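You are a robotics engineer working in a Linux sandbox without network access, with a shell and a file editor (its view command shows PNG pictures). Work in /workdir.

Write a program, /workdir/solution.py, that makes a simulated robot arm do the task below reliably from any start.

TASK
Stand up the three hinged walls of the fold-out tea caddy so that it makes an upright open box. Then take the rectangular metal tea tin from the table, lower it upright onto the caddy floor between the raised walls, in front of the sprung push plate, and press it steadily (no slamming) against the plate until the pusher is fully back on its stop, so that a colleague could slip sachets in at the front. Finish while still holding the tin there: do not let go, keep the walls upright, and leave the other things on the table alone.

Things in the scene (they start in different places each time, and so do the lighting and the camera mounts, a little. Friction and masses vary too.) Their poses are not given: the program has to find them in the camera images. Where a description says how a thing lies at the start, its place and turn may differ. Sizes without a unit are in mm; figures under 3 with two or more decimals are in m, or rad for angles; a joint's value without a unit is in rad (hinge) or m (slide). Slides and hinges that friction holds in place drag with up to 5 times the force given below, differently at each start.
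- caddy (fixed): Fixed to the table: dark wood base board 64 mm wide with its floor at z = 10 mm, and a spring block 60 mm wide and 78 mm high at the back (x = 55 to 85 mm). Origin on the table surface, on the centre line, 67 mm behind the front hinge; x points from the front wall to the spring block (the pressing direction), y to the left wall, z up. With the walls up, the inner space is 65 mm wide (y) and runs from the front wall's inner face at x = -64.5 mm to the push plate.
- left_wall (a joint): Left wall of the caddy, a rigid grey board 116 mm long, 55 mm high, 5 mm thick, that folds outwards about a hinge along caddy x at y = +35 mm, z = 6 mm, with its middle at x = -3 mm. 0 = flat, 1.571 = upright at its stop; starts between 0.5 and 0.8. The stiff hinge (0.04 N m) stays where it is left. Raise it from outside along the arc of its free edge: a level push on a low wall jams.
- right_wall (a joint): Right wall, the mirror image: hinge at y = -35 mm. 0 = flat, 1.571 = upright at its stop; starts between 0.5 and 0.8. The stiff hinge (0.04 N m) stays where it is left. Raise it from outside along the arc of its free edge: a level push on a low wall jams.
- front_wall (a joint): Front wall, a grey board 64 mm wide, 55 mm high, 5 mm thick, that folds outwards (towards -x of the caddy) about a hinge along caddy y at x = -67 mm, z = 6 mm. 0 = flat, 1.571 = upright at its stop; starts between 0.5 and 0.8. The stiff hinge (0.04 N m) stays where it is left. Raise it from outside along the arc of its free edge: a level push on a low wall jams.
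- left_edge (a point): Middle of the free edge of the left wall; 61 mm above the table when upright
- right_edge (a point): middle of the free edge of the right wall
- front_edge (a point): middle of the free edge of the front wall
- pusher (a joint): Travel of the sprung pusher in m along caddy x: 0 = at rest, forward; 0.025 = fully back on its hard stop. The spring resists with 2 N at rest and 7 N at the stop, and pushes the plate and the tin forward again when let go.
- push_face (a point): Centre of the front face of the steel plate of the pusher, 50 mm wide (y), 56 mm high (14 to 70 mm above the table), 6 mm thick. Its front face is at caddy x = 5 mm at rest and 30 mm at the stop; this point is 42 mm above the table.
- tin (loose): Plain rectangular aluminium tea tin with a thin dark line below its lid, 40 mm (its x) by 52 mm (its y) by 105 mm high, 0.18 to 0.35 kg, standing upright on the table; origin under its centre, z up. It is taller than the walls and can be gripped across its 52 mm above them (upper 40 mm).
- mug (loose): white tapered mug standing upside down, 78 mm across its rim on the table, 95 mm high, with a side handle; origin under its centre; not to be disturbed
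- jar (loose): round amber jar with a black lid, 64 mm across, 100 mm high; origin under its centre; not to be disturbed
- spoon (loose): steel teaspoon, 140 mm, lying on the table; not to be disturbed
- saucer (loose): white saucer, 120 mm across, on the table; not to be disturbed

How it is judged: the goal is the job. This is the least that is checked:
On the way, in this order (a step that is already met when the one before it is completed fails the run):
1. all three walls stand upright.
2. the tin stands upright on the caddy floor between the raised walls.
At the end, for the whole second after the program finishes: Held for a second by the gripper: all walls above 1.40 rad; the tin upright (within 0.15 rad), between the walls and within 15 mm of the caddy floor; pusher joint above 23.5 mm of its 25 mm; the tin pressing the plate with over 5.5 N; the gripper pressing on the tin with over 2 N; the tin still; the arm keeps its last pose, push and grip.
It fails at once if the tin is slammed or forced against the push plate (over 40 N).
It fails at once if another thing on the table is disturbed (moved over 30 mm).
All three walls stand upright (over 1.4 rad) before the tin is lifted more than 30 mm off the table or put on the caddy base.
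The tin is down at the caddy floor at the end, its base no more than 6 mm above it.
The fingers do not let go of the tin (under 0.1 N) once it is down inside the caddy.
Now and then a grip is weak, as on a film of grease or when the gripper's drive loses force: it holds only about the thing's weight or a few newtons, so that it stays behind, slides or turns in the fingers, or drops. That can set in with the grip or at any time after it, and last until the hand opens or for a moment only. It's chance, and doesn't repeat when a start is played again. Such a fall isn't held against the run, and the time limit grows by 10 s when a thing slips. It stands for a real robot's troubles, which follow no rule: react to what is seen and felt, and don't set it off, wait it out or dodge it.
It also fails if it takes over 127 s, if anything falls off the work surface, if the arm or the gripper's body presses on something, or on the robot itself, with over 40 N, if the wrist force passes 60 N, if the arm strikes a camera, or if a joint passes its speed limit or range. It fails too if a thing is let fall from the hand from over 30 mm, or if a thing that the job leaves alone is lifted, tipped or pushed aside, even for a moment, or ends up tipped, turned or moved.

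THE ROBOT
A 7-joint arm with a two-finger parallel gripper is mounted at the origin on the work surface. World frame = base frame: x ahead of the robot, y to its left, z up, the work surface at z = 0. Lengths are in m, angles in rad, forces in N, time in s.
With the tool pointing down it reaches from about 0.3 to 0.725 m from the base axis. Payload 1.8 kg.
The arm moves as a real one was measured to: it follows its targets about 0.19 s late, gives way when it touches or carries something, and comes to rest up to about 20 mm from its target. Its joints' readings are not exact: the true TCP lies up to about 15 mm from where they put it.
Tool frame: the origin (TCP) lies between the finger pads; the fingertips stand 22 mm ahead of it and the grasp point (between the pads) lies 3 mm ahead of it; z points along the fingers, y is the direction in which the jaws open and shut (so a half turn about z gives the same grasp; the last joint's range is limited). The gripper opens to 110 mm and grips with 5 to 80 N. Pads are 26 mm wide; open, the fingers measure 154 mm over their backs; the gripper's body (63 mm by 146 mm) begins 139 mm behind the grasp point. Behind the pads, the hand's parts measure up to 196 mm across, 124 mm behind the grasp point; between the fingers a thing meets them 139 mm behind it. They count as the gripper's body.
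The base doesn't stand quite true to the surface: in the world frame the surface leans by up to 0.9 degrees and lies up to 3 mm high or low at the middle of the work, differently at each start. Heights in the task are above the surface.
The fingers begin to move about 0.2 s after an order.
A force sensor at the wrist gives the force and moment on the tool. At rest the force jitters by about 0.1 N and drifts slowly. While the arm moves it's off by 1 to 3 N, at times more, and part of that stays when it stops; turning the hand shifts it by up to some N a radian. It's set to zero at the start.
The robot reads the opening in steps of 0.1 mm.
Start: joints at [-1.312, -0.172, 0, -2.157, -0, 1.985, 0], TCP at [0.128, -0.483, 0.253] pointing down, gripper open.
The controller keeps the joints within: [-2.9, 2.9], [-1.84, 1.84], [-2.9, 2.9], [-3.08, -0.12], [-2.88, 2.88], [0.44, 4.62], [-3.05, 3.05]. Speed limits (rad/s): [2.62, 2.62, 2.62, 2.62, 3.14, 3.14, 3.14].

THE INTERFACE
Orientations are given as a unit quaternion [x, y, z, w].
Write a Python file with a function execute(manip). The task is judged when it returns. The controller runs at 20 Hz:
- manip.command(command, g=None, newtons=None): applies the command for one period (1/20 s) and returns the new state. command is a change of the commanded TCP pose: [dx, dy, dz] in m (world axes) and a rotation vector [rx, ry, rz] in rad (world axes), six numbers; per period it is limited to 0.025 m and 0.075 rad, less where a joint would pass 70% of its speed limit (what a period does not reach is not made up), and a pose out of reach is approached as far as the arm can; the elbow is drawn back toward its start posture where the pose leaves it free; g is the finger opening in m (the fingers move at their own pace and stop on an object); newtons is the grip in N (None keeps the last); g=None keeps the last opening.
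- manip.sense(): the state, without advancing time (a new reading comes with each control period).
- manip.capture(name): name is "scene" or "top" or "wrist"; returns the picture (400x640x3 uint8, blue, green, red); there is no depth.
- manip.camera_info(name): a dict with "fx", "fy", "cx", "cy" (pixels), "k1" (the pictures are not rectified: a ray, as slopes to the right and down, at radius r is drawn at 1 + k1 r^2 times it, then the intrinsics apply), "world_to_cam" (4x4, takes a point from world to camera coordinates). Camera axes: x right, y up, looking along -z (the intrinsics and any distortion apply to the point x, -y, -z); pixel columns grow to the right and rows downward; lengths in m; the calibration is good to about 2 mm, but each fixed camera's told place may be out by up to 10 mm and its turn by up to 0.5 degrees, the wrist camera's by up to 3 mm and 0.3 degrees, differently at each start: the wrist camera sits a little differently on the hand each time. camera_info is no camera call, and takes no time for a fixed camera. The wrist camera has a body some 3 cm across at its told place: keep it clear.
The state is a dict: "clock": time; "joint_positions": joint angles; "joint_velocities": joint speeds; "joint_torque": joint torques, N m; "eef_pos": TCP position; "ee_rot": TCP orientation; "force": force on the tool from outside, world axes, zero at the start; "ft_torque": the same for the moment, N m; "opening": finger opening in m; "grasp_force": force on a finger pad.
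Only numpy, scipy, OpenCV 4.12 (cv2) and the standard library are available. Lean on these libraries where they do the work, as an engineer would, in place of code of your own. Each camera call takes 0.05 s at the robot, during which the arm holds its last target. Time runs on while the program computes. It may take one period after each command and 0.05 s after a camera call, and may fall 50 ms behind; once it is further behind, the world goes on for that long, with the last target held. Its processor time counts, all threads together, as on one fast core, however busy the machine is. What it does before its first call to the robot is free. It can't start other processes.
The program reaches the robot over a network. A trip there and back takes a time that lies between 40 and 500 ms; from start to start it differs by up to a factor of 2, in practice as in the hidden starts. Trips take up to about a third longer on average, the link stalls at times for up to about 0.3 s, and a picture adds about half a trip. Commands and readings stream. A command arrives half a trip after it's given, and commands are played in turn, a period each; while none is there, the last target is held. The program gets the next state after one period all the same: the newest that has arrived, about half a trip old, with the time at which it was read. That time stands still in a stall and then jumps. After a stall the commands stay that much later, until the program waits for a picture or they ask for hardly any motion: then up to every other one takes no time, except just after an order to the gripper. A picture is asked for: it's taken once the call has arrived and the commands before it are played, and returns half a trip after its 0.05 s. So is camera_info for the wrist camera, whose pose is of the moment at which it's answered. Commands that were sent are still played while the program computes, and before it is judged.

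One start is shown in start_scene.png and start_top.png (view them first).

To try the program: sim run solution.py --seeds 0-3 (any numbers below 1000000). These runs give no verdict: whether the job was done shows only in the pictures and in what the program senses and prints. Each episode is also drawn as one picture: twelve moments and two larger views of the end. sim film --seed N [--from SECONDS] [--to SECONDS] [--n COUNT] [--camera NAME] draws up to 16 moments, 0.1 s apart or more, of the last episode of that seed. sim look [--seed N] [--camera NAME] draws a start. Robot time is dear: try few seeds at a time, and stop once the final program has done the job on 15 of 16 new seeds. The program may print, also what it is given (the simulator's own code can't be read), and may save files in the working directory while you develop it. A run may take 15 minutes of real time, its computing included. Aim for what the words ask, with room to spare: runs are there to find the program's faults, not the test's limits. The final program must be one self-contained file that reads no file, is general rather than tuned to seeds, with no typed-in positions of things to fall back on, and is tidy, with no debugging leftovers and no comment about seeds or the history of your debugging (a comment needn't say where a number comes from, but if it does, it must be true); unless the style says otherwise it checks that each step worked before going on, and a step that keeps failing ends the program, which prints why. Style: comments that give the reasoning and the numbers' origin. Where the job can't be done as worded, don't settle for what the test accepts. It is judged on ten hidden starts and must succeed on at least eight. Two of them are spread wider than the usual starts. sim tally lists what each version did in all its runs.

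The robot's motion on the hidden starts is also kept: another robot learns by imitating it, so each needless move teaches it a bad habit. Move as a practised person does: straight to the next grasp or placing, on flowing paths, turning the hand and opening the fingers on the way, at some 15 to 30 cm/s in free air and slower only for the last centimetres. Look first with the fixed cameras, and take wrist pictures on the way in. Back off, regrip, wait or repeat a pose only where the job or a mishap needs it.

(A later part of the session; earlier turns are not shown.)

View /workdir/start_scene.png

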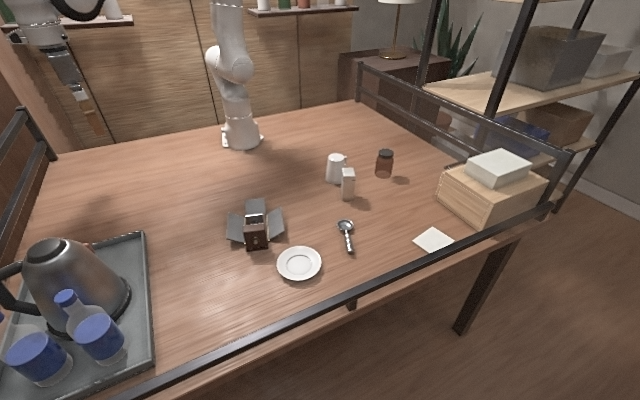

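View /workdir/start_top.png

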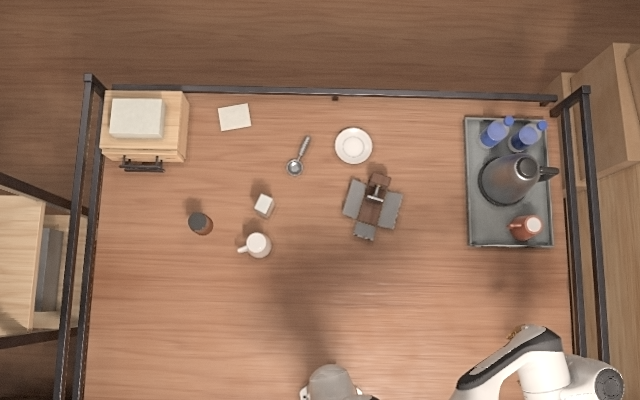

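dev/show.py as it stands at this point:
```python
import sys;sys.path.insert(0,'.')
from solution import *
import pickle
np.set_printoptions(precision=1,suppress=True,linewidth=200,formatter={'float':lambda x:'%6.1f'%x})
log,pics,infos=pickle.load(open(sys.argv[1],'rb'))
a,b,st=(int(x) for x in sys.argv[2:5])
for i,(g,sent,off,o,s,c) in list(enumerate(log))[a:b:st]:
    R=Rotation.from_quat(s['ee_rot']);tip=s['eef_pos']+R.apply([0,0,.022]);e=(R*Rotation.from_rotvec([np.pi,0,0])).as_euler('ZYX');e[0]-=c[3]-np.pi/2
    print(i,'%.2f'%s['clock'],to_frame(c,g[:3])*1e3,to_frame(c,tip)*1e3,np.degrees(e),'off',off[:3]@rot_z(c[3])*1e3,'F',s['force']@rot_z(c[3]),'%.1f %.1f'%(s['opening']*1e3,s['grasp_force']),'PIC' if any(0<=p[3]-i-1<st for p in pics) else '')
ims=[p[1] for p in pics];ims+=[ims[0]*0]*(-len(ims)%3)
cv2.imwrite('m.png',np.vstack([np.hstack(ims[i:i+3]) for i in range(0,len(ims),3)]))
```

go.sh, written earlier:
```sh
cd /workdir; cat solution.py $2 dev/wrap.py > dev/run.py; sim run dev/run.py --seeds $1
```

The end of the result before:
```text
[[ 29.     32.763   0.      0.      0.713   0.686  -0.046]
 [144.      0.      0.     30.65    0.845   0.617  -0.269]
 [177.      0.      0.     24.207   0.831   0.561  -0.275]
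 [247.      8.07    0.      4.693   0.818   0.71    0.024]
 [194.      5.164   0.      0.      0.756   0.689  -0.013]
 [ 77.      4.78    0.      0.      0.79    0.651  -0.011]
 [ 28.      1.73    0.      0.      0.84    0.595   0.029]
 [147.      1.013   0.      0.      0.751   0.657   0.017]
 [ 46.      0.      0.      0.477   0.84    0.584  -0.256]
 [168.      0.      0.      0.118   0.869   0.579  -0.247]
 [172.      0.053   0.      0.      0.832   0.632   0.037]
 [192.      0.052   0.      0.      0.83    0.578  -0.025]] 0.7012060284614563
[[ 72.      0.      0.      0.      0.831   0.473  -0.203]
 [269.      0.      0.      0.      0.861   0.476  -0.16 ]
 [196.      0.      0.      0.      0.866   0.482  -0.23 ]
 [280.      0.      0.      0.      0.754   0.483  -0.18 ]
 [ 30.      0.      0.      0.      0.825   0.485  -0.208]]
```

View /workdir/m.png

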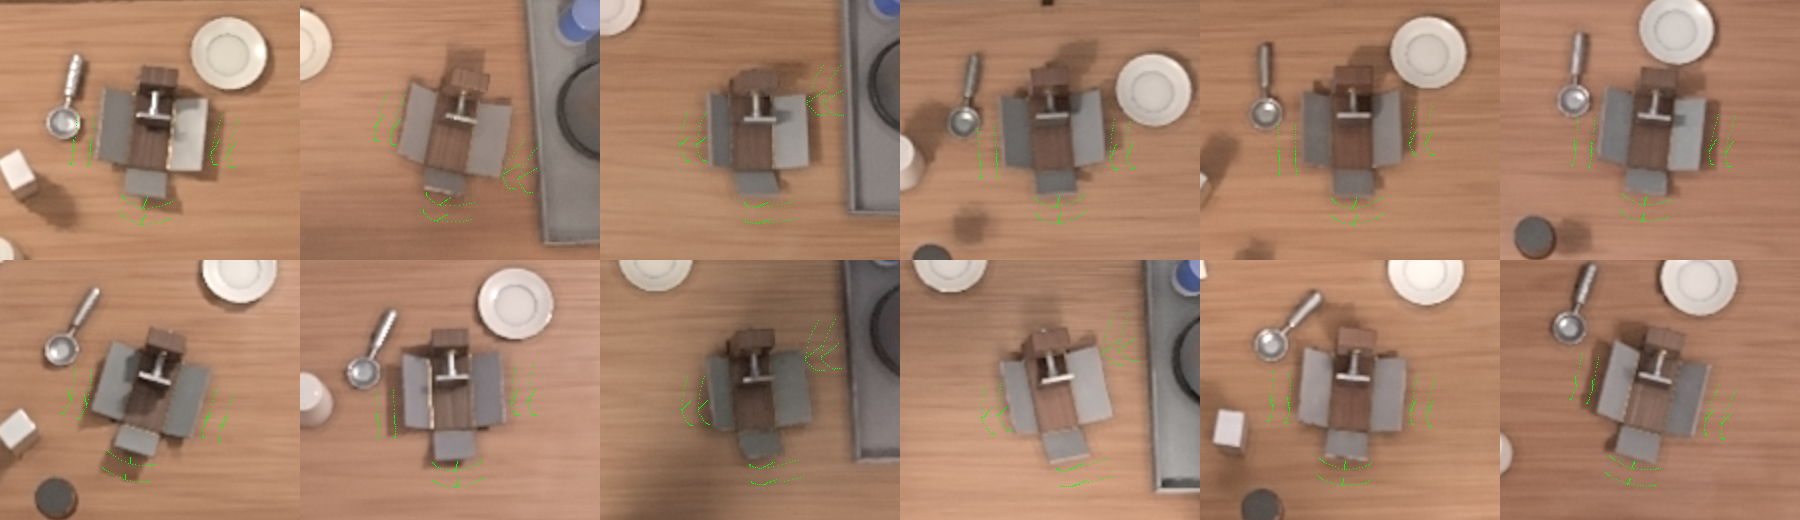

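```bash
cd /workdir; rm data/r_*; sh dev/go.sh 144,72,29,245; cat > dev/stat.py <<'E'
import glob,pickle,numpy as np
lim=np.array([2.62]*4+[3.14]*3)
for f in sorted(glob.glob('data/r_*')):
    log,pics,_=pickle.load(open(f,'rb'));v=np.array([abs(l[4]['joint_velocities'])/lim for l in log]);i,j=np.unravel_index(v.argmax(),v.shape)
    q=np.array([l[4]['joint_positions'] for l in log]);F=np.array([np.linalg.norm(l[4]['force']) for l in log[:pics[2][3]]])
    c=log[-1][5];fw=np.array([np.cos(c[3]),np.sin(c[3]),0]);P=np.array([[-l[4]['force']@fw,l[4]['eef_pos']@fw*1e3] for l in log[-80:]])
    k=np.argmax(P[:,0]>P[-1,0]-3)
    print(f,round(v.max(),2),'row',i,'joint',j+1,[p[3] for p in pics][1:5],'q4',q[:,3].min().round(2),'q7',abs(q[:,6]).max().round(2),'wallF',F.max().round(1),F.argmax(),'mm in last 3N',(P[-1,1]-P[k,1]).round(1))
E
python3 dev/stat.py
```

```text
seed 144: ran (32.84 s, 0.13 s of it while the program computed)
  peaks (forces smoothed over 0.04 s; joint_speed as a share of its limit): {'wrist_N': 14.09, 'joint_speed': 0.47}
  printed:
      match_tin (0.9342098832130432, array([0.58 , 0.122, 0.   , 0.65 ]))
      wall_angles [1.55 1.56 1.59]
      match_tin (0.9320016503334045, array([0.6049, 0.117 , 0.005 , 0.65  ]))
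      measure_hold [-0.0013 -0.     -0.0784]
      lower [-0.0258  0.0045  0.0097]
    Done: holding the tin against the pusher's stop with 14.2 N.
      press (array([0.0046, 0.0034, 0.0111]), array([ 0.0065, -0.0484]), array([-14.1901,   1.6882,   5.176 ]))
    /workdir/data/r_619_-293.pkl
seed 72: ran (31.47 s, 0.14 s of it while the program computed)
  peaks (forces smoothed over 0.04 s; joint_speed as a share of its limit): {'wrist_N': 13.66, 'joint_speed': 0.49}
  printed:
      match_tin (0.9324274063110352, array([0.436, 0.188, 0.   , 2.86 ]))
      wall_angles [1.56 1.55 1.58]
      match_tin (0.952362060546875, array([ 0.4314,  0.1859,  0.0083, -0.1816]))
      measure_hold [ 0.0014 -0.0003 -0.0805]
      lower [-0.0265  0.0014  0.0097]
    Done: holding the tin against the pusher's stop with 13.4 N.
      press (array([0.0045, 0.0015, 0.0103]), array([ 0.0097, -0.035 ]), array([-13.3855,  -0.3566,   6.8427]))
    /workdir/data/r_521_-206.pkl
seed 29: ran (33.69 s, 0.15 s of it while the program computed)
  peaks (forces smoothed over 0.04 s; joint_speed as a share of its limit): {'wrist_N': 13.9, 'joint_speed': 0.46}
  printed:
      match_tin (0.9407530426979065, array([0.607, 0.173, 0.   , 2.08 ]))
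      wall_angles [1.53 1.54 1.61]
      match_tin (0.9285321831703186, array([0.6221, 0.1643, 0.0114, 2.08  ]))
      measure_hold [ 0.0022  0.0001 -0.0803]
      lower [-0.028   0.0047  0.0097]
    Done: holding the tin against the pusher's stop with 13.6 N.
      press (array([0.003 , 0.0047, 0.0109]), array([ 0.0033, -0.048 ]), array([-13.5912,   0.6362,   4.5201]))
    /workdir/data/r_686_-38.pkl
seed 245: ran (33.12 s, 0.13 s of it while the program computed)
  peaks (forces smoothed over 0.04 s; joint_speed as a share of its limit): {'wrist_N': 13.89, 'joint_speed': 0.45}
  printed:
      match_tin (0.8988298773765564, array([0.526, 0.293, 0.   , 1.17 ]))
      wall_angles [1.53 1.53 1.61]
      match_tin (0.9132757782936096, array([0.5382, 0.2958, 0.0046, 1.27  ]))
      measure_hold [-0.0028  0.002  -0.0796]
      lower [-0.0255  0.0051  0.008 ]
    Done: holding the tin against the pusher's stop with 13.5 N.
      press (array([0.0035, 0.0047, 0.0091]), array([ 0.0018, -0.043 ]), array([-13.527 ,   0.2006,   5.5732]))
    /workdir/data/r_660_-25.pkl
seed 29 drawn, picture: /workdir/pics/film_23_29.png
seed 72 drawn, picture: /workdir/pics/film_23_72.png
seed 144 drawn, picture: /workdir/pics/film_23_144.png
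seed 245 drawn, picture: /workdir/pics/film_23_245.png
4 run
data/r_521_-206.pkl 0.49 row 128 joint 7 [56, 274, 319, 423] q4 -2.64 q7 2.24 wallF 14.5 103 mm in last 3N 0.7
data/r_619_-293.pkl 0.47 row 145 joint 7 [58, 277, 322, 432] q4 -2.22 q7 1.56 wallF 9.2 184 mm in last 3N 0.5
data/r_660_-25.pkl 0.45 row 155 joint 7 [72, 293, 333, 432] q4 -2.4 q7 1.99 wallF 10.9 196 mm in last 3N 0.5
data/r_686_-38.pkl 0.46 row 154 joint 7 [72, 294, 342, 450] q4 -2.37 q7 1.87 wallF 8.1 199 mm in last 3N 0.5
```

```bash
cd /workdir; sim film --seed 144 --from 5.5 --to 15 --n 16; python3 dev/show.py data/r_619_-293.pkl 60 440 4 | cut -c1-84,115-
```

View /workdir/pics/part_1_144.png

```text
picture: /workdir/pics/part_1_144.png
60 4.47 [ -40.6   86.1  110.0] [ -53.6   63.5  141.9] [  -0.4   -0.1    0.5] off [    -0.1   -0.1] 0.4 0.0 
64 4.62 [ -25.0  108.3   70.2] [ -53.6   63.3  141.9] [  -0.4   -0.1    0.5] off [    -0.0   -0.0] 0.4 0.0 
68 4.88 [ -25.0  108.3   39.1] [ -53.6   63.0  141.8] [  -0.5   -0.2    0.5] off [    -0.2    0.2] 0.4 0.0 
72 5.08 [ -25.0  108.3    8.0] [ -53.6   67.8  136.3] [  -0.3   -0.2    0.0] off [    -1.1    1.1] 0.4 0.0 
76 5.29 [ -25.0   98.3    8.0] [ -44.3   93.8  107.2] [  -0.1    0.4   -0.8] off [     0.4    1.4] 0.4 0.0 
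80 5.49 [ -25.0   91.3   21.0] [ -34.3  115.1   65.1] [   0.0    1.0   -1.2] off [     0.6   -1.1] 0.4 0.0 
84 5.67 [ -25.0   83.4   32.8] [ -31.7  115.1   33.2] [  -0.2    1.1   -1.5] off [     0.2   -0.4] 0.4 0.0 
88 5.80 [ -25.0   72.5   40.0] [ -30.9  111.1   17.9] [  -0.5    1.0   -1.5] off [     0.2   -0.1] 0.4 0.0 
92 6.09 [ -25.0   60.2   44.4] [ -29.0   99.5   10.5] [  -1.3    0.5   -1.4] off [     4.5   -0.1] 0.4 2.6 
96 6.28 [ -25.0   46.7   46.0] [ -24.4   99.3   14.2] [  -1.3    0.5   -0.9] off [     3.4   -1.9] 0.4 1.6 
100 6.46 [ -25.0   31.5   46.0] [ -23.3   96.7   18.5] [  -1.2    0.4   -0.8] off [     5.3   -0.8] 0.4 2.0 
104 6.64 [ -25.0   30.5   46.0] [ -23.6   88.6   27.1] [  -1.2    0.3   -0.9] off [     3.5   -1.8] 0.4 1.9 
108 6.88 [ -25.0   56.5   57.5] [ -23.8   72.9   36.5] [  -1.2   -0.1   -0.9] off [     3.4    0.3] 0.4 1.7 
112 7.08 [ -29.7   59.8   79.9] [ -23.6   59.0   40.1] [  -1.2   -0.3   -0.8] off [     3.3   -0.4] 0.4 1.5 
116 7.29 [ -48.7   48.9   79.6] [ -23.9   54.2   40.7] [  -1.1    0.5   -0.7] off [     7.2   -2.3] 0.4 3.6 
120 7.47 [ -67.6   38.0   79.2] [ -23.9   54.4   40.8] [  -1.0    0.7   -0.7] off [     5.1   -2.2] 0.4 2.6 
124 7.68 [ -86.6   27.2   78.9] [ -20.6   55.4   46.4] [  -0.8    0.5   -0.4] off [    -1.2   -1.5] 0.4 0.0 
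128 7.88 [-105.6   16.3   78.5] [ -18.6   59.5   65.4] [   2.1    0.3   -0.0] off [     0.2    1.3] 0.4 0.0 
132 7.98 [-124.5    5.4   78.2] [ -20.2   58.4   75.1] [   7.4    0.1    0.2] off [    -1.3    0.8] 0.4 0.0 
136 8.28 [-134.0    0.0   62.5] [ -49.3   41.5   77.6] [  28.5    0.7   -0.8] off [    -0.0   -0.9] 0.4 0.0 
140 8.43 [-134.0    0.0   31.4] [ -63.7   32.3   76.1] [  39.4    1.0   -0.7] off [     1.8   -0.8] 0.4 0.0 
144 8.67 [-129.0    0.0   15.9] [ -86.7   19.7   75.6] [  58.3    1.1   -0.2] off [    -0.6    2.4] 0.4 0.0 
148 8.88 [-120.6    0.0   21.5] [-106.7    8.5   75.5] [  74.3    1.0    0.0] off [     0.2    0.6] 0.4 0.0 
152 9.03 [-113.7   -0.0   32.9] [-119.4    1.0   71.0] [  83.2    0.7    0.1] off [    -0.4    0.1] 0.4 0.0 
156 9.22 [-102.9    0.0   41.1] [-127.7    1.2   53.7] [  87.0    0.5    0.2] off [    -1.6    1.3] 0.4 0.0 
160 9.48 [ -89.5    0.0   45.0] [-130.8    4.6   23.4] [  88.0    0.6    0.4] off [    -0.8   -1.2] 0.4 0.0 
164 9.64 [ -74.9    0.0   46.0] [-128.3    5.5   18.4] [  88.2    0.6    0.4] off [    -0.1   -1.7] 0.4 0.0 
168 9.88 [ -63.3   -0.0   46.0] [-119.0    4.5   27.0] [  88.4    0.1    0.1] off [     0.5   -2.1] 0.4 1.0 
172 10.08 [ -70.5    0.0   47.3] [-111.4    3.3   36.8] [  88.6    0.1   -0.2] off [1    0.1   -1.1] 0.4 1.1 
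176 10.28 [ -90.5    0.0   65.0] [-100.0    2.6   44.7] [  88.8   -0.0   -0.4] off [7    1.1    0.1] 0.4 1.0 
180 10.46 [ -90.8   -9.1   79.8] [ -88.5    2.2   47.1] [  89.1   -0.0   -0.4] off [7    0.6   -0.8] 0.4 1.1 
184 10.68 [ -83.4  -27.3   79.5] [ -85.5    2.0   47.2] [  89.2    1.3   -0.3] off [4    1.0    3.6] 0.4 4.0 
188 10.89 [ -76.0  -45.6   79.1] [ -85.7    1.8   47.3] [  89.2    1.7   -0.3] off [8    1.4    2.2] 0.4 3.1 
192 11.09 [ -68.6  -63.8   78.8] [ -85.9   -0.6   51.8] [  89.0    1.4   -0.5] off [4    1.2   -1.7] 0.4 1.4 
196 11.28 [ -61.2  -82.0   78.4] [ -83.7  -10.4   68.0] [  84.0    0.2   -0.8] off [6    1.1    0.4] 0.4 0.0 
200 11.49 [ -53.8 -100.3   78.1] [ -81.3  -28.1   80.0] [  70.6   -0.8   -0.9] off [7   -0.6    0.9] 0.4 0.0 
204 11.69 [ -52.0 -104.8   54.7] [ -79.3  -45.6   83.3] [  55.3   -0.9   -0.7] off [5    1.6    0.3] 0.4 0.0 
208 11.82 [ -52.0 -104.8   23.6] [ -75.7  -56.5   82.9] [  45.6   -0.9   -0.6] off [3    0.7    0.0] 0.4 0.0 
212 12.05 [ -52.0  -99.8    8.0] [ -67.8  -77.2   81.3] [  27.4   -0.8   -0.4] off [1   -0.2   -1.2] 0.4 0.0 
216 12.24 [ -52.0  -92.8   20.2] [ -61.1  -94.0   80.3] [  12.8   -0.7   -0.2] off [7   -0.8    0.9] 0.4 0.0 
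220 12.48 [ -52.0  -84.8   31.5] [ -57.0 -105.4   66.0] [   2.5   -0.5   -0.6] off [6   -0.8    0.9] 0.4 0.0 
224 12.67 [ -52.0  -73.6   39.4] [ -58.7 -105.5   39.7] [   0.8   -0.5   -1.5] off [7   -1.3    0.7] 0.4 0.0 
228 12.89 [ -52.0  -60.7   44.2] [ -57.2 -102.3   12.5] [   0.4   -0.5   -1.8] off [3    0.2   -2.5] 0.4 0.0 
232 13.07 [ -52.0  -46.7   46.0] [ -53.6  -96.0   12.0] [   0.3   -0.2   -1.6] off [2   -0.0   -0.7] 0.4 0.0 
236 13.24 [ -52.0  -31.5   46.0] [ -47.7  -91.2   20.2] [   0.1   -0.2   -0.8] off [9   -2.5   -0.3] 0.4 0.8 
240 13.45 [ -52.0  -30.5   46.0] [ -42.7  -86.9   30.8] [  -0.1   -0.2   -0.1] off [3   -1.4   -0.5] 0.4 1.1 
244 13.68 [ -52.0  -56.5   57.5] [ -41.2  -77.4   39.6] [  -0.2   -0.3   -0.0] off [7   -3.9    1.0] 0.4 1.5 
248 13.89 [ -46.8  -56.3   95.0] [ -39.1  -60.9   45.0] [  -0.2   -0.2    0.1] off [3   -3.1    1.2] 0.4 1.0 
252 14.05 [ -37.1   -7.0  121.7] [ -38.7  -45.9   45.6] [  -0.2    0.1   -0.0] off [4   -3.8    1.0] 0.4 4.8 
256 14.18 [ -32.1   40.0  134.5] [ -38.9  -46.1   45.9] [  -0.2   -0.5   -0.1] off [4   -4.2   -0.4] 0.4 2.0 
260 14.45 [ -30.4   56.0  138.9] [ -40.5  -49.7   47.9] [  -0.5   -0.4   -0.2] off [1    0.1   -0.4] 0.4 0.0 
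264 14.63 [ -30.0   60.0  140.0] [ -42.6  -56.7   65.6] [  -1.2   -0.2   -0.3] off [3   -1.7    0.0] 0.4 0.0 
268 14.88 [ -30.0   60.0  140.0] [ -30.3  -24.6  111.7] [  -0.4    0.6    0.3] off [2   -1.1    0.9] 0.4 0.0 
272 15.05 [ -30.0   60.0  140.0] [ -22.5   22.8  129.5] [   0.0    0.8    0.4] off [0    0.8    0.1] 0.4 0.0 
276 15.29 [ -30.0   60.0  140.0] [ -18.7   61.2  136.0] [   0.2    0.8    0.1] off [2    0.3   -0.1] 0.4 0.0 PIC
280 16.06 [ -47.2  118.2  137.4] [ -19.2   63.3  136.1] [  -0.0    0.7   -0.0] off [1   -0.3    0.1] 0.4 0.0 
284 16.24 [ -65.1  171.6  138.8] [ -19.2   63.3  136.0] [  -0.0    0.7   -0.0] off [2   -0.2    0.0] 0.4 0.0 
288 16.46 [ -83.0  225.1  140.2] [ -19.2   63.3  136.2] [   0.0    0.7   -0.0] off [2   -0.5    0.1] 5.2 0.0 
292 16.66 [-100.9  278.6  141.6] [ -25.0   77.3  136.4] [   1.6    0.7   -0.4] off [0   -1.4    0.3] 64.1 0.0 
296 16.85 [-118.8  332.0  143.0] [ -41.5  126.3  138.2] [   7.4    0.9   -1.2] off [2   -2.9    1.0] 67.9 0.0 
300 17.07 [-136.7  385.5  144.4] [ -64.2  193.4  142.1] [  15.7    1.0   -1.3] off [4    0.9    1.2] 68.1 0.0 
304 17.23 [-142.0  401.3  144.8] [ -81.8  236.8  143.9] [  21.8    0.9   -1.3] off [3   -1.3    1.7] 68.1 0.0 
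308 17.43 [-144.6  409.2  145.0] [-102.5  286.7  145.2] [  29.1    0.8   -1.3] off [5    0.1   -0.3] 68.1 0.0 
312 17.61 [-144.6  409.2  145.0] [-118.1  326.7  146.1] [  35.3    0.8   -1.2] off [6    0.2   -2.3] 68.1 0.0 
316 17.85 [-144.6  409.2  145.0] [-139.9  383.9  147.6] [  43.3    0.6   -1.1] off [6    2.2   -0.3] 68.1 0.0 
320 18.06 [-144.6  409.2  145.0] [-149.4  406.4  148.0] [  46.8    0.5   -1.1] off [0    0.4    0.2] 68.1 0.0 PIC
324 18.88 [-141.8  405.3  136.9] [-149.8  407.7  147.3] [  48.2    0.2   -1.3] off [2   -0.1    0.1] 68.1 0.0 
328 18.98 [-126.3  404.5  123.0] [-149.8  407.7  147.3] [  48.2    0.2   -1.3] off [2   -0.3    0.1] 68.1 0.0 
332 19.28 [-126.3  404.5  106.4] [-149.5  407.4  147.2] [  48.2    0.2   -1.3] off [0    0.1    0.0] 68.1 0.0 
336 19.46 [-126.3  404.5   89.7] [-149.1  407.1  147.2] [  48.2    0.1   -1.2] off [1   -0.2    0.1] 68.1 0.0 
340 19.68 [-126.3  404.5   73.0] [-143.8  404.7  145.3] [  48.1   -0.3   -0.7] off [6    0.2    0.2] 68.1 0.0 
344 19.91 [-126.3  404.5   73.0] [-132.8  401.0  132.5] [  47.8   -0.5    0.0] off [8    0.0    0.8] 68.1 0.0 
348 20.09 [-126.3  404.5   73.0] [-128.1  400.4  115.8] [  47.7   -0.4    0.1] off [4    0.2   -0.4] 68.1 0.0 
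352 20.27 [-126.3  404.5   73.0] [-128.0  401.6   99.2] [  47.8   -0.3    0.1] off [7    0.4    0.2] 68.1 0.0 
356 20.50 [-126.3  404.5   73.0] [-129.1  402.4   82.0] [  47.9   -0.2   -0.1] off [3    0.1   -0.4] 68.1 0.0 
360 20.68 [-126.3  404.5   73.0] [-129.1  402.5   76.0] [  47.9   -0.2   -0.2] off [0    0.2   -0.4] 68.1 0.0 
364 20.87 [-126.3  404.5   73.0] [-128.6  402.4   75.6] [  48.0   -0.4   -0.2] off [0   -0.1    0.3] 53.7 0.0 
368 21.08 [-126.3  404.4   95.5] [-128.0  402.4   75.5] [  48.0   -0.5   -0.2] off [9   -0.2    2.6] 38.2 44.9 
372 21.29 [-126.2  404.3  125.5] [-127.9  402.4   75.5] [  48.0   -0.6   -0.2] off [4   -0.1    3.6] 38.2 44.9 
376 21.46 [-126.1  404.3  155.5] [-127.9  402.4   75.5] [  48.1   -0.6   -0.2] off [6    0.3    3.4] 38.2 44.9 
380 21.65 [-126.0  404.2  185.5] [-127.7  402.4   75.6] [  48.1   -0.7   -0.2] off [9    0.5    1.2] 38.2 44.9 
384 21.84 [-119.3  377.0  200.4] [-125.2  401.8   77.5] [  48.0   -0.9   -0.1] off [3   -0.5   -3.7] 38.2 44.9 
388 22.07 [-106.2  322.8  200.3] [-120.2  401.8  101.5] [  47.9   -1.1    0.2] off [2   -1.7   -3.5] 38.2 44.9 
392 22.20 [ -93.0  268.6  200.2] [-119.0  402.1  122.9] [  47.9   -1.2    0.4] off [7   -0.5   -2.3] 38.2 44.9 
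396 22.48 [ -79.9  214.5  200.0] [-119.3  401.3  168.1] [  47.8   -1.3    0.5] off [8    0.7   -1.9] 38.2 44.9 
400 22.68 [ -66.8  160.3  199.9] [-115.1  385.5  190.3] [  46.0   -1.4    0.5] off [6    0.6   -1.7] 38.2 44.9 
404 22.90 [ -53.6  106.1  199.7] [ -99.3  332.0  194.7] [  40.5   -1.5    0.4] off [2    1.0   -4.3] 38.2 44.9 
408 23.11 [ -40.5   51.9  199.6] [ -84.5  268.0  194.8] [  34.1   -1.6    0.3] off [1   -1.6   -2.8] 38.2 44.9 
412 23.29 [ -31.9   16.7  199.5] [ -77.4  216.8  195.1] [  28.6   -1.5    0.4] off [4    0.1   -1.9] 38.2 44.9 
416 23.44 [ -28.0    0.5  199.5] [ -72.9  177.1  195.4] [  23.8   -1.5    0.5] off [5    0.6   -2.8] 38.2 44.9 
420 23.70 [ -28.0    0.5  199.5] [ -60.4  109.0  196.0] [  15.6   -1.4    0.7] off [0   -2.0   -3.4] 38.2 44.9 
424 23.88 [ -28.0    0.5  199.5] [ -50.3   60.7  195.8] [   9.8   -1.3    0.7] off [3   -0.4   -1.6] 38.2 44.9 
428 24.06 [ -28.0    0.5  199.5] [ -41.7   22.3  195.1] [   5.5   -1.4    0.7] off [4   -0.9   -2.1] 37.5 45.0 PIC
432 24.98 [ -29.4    0.5  188.2] [ -28.6    0.3  194.1] [   1.7   -0.9    0.7] off [3   -0.0   -2.4] 37.5 45.0 
436 25.18 [ -28.3   -0.1  164.4] [ -28.7    0.2  194.1] [   1.7   -0.9    0.7] off [3   -0.0   -2.6] 37.5 45.0
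```

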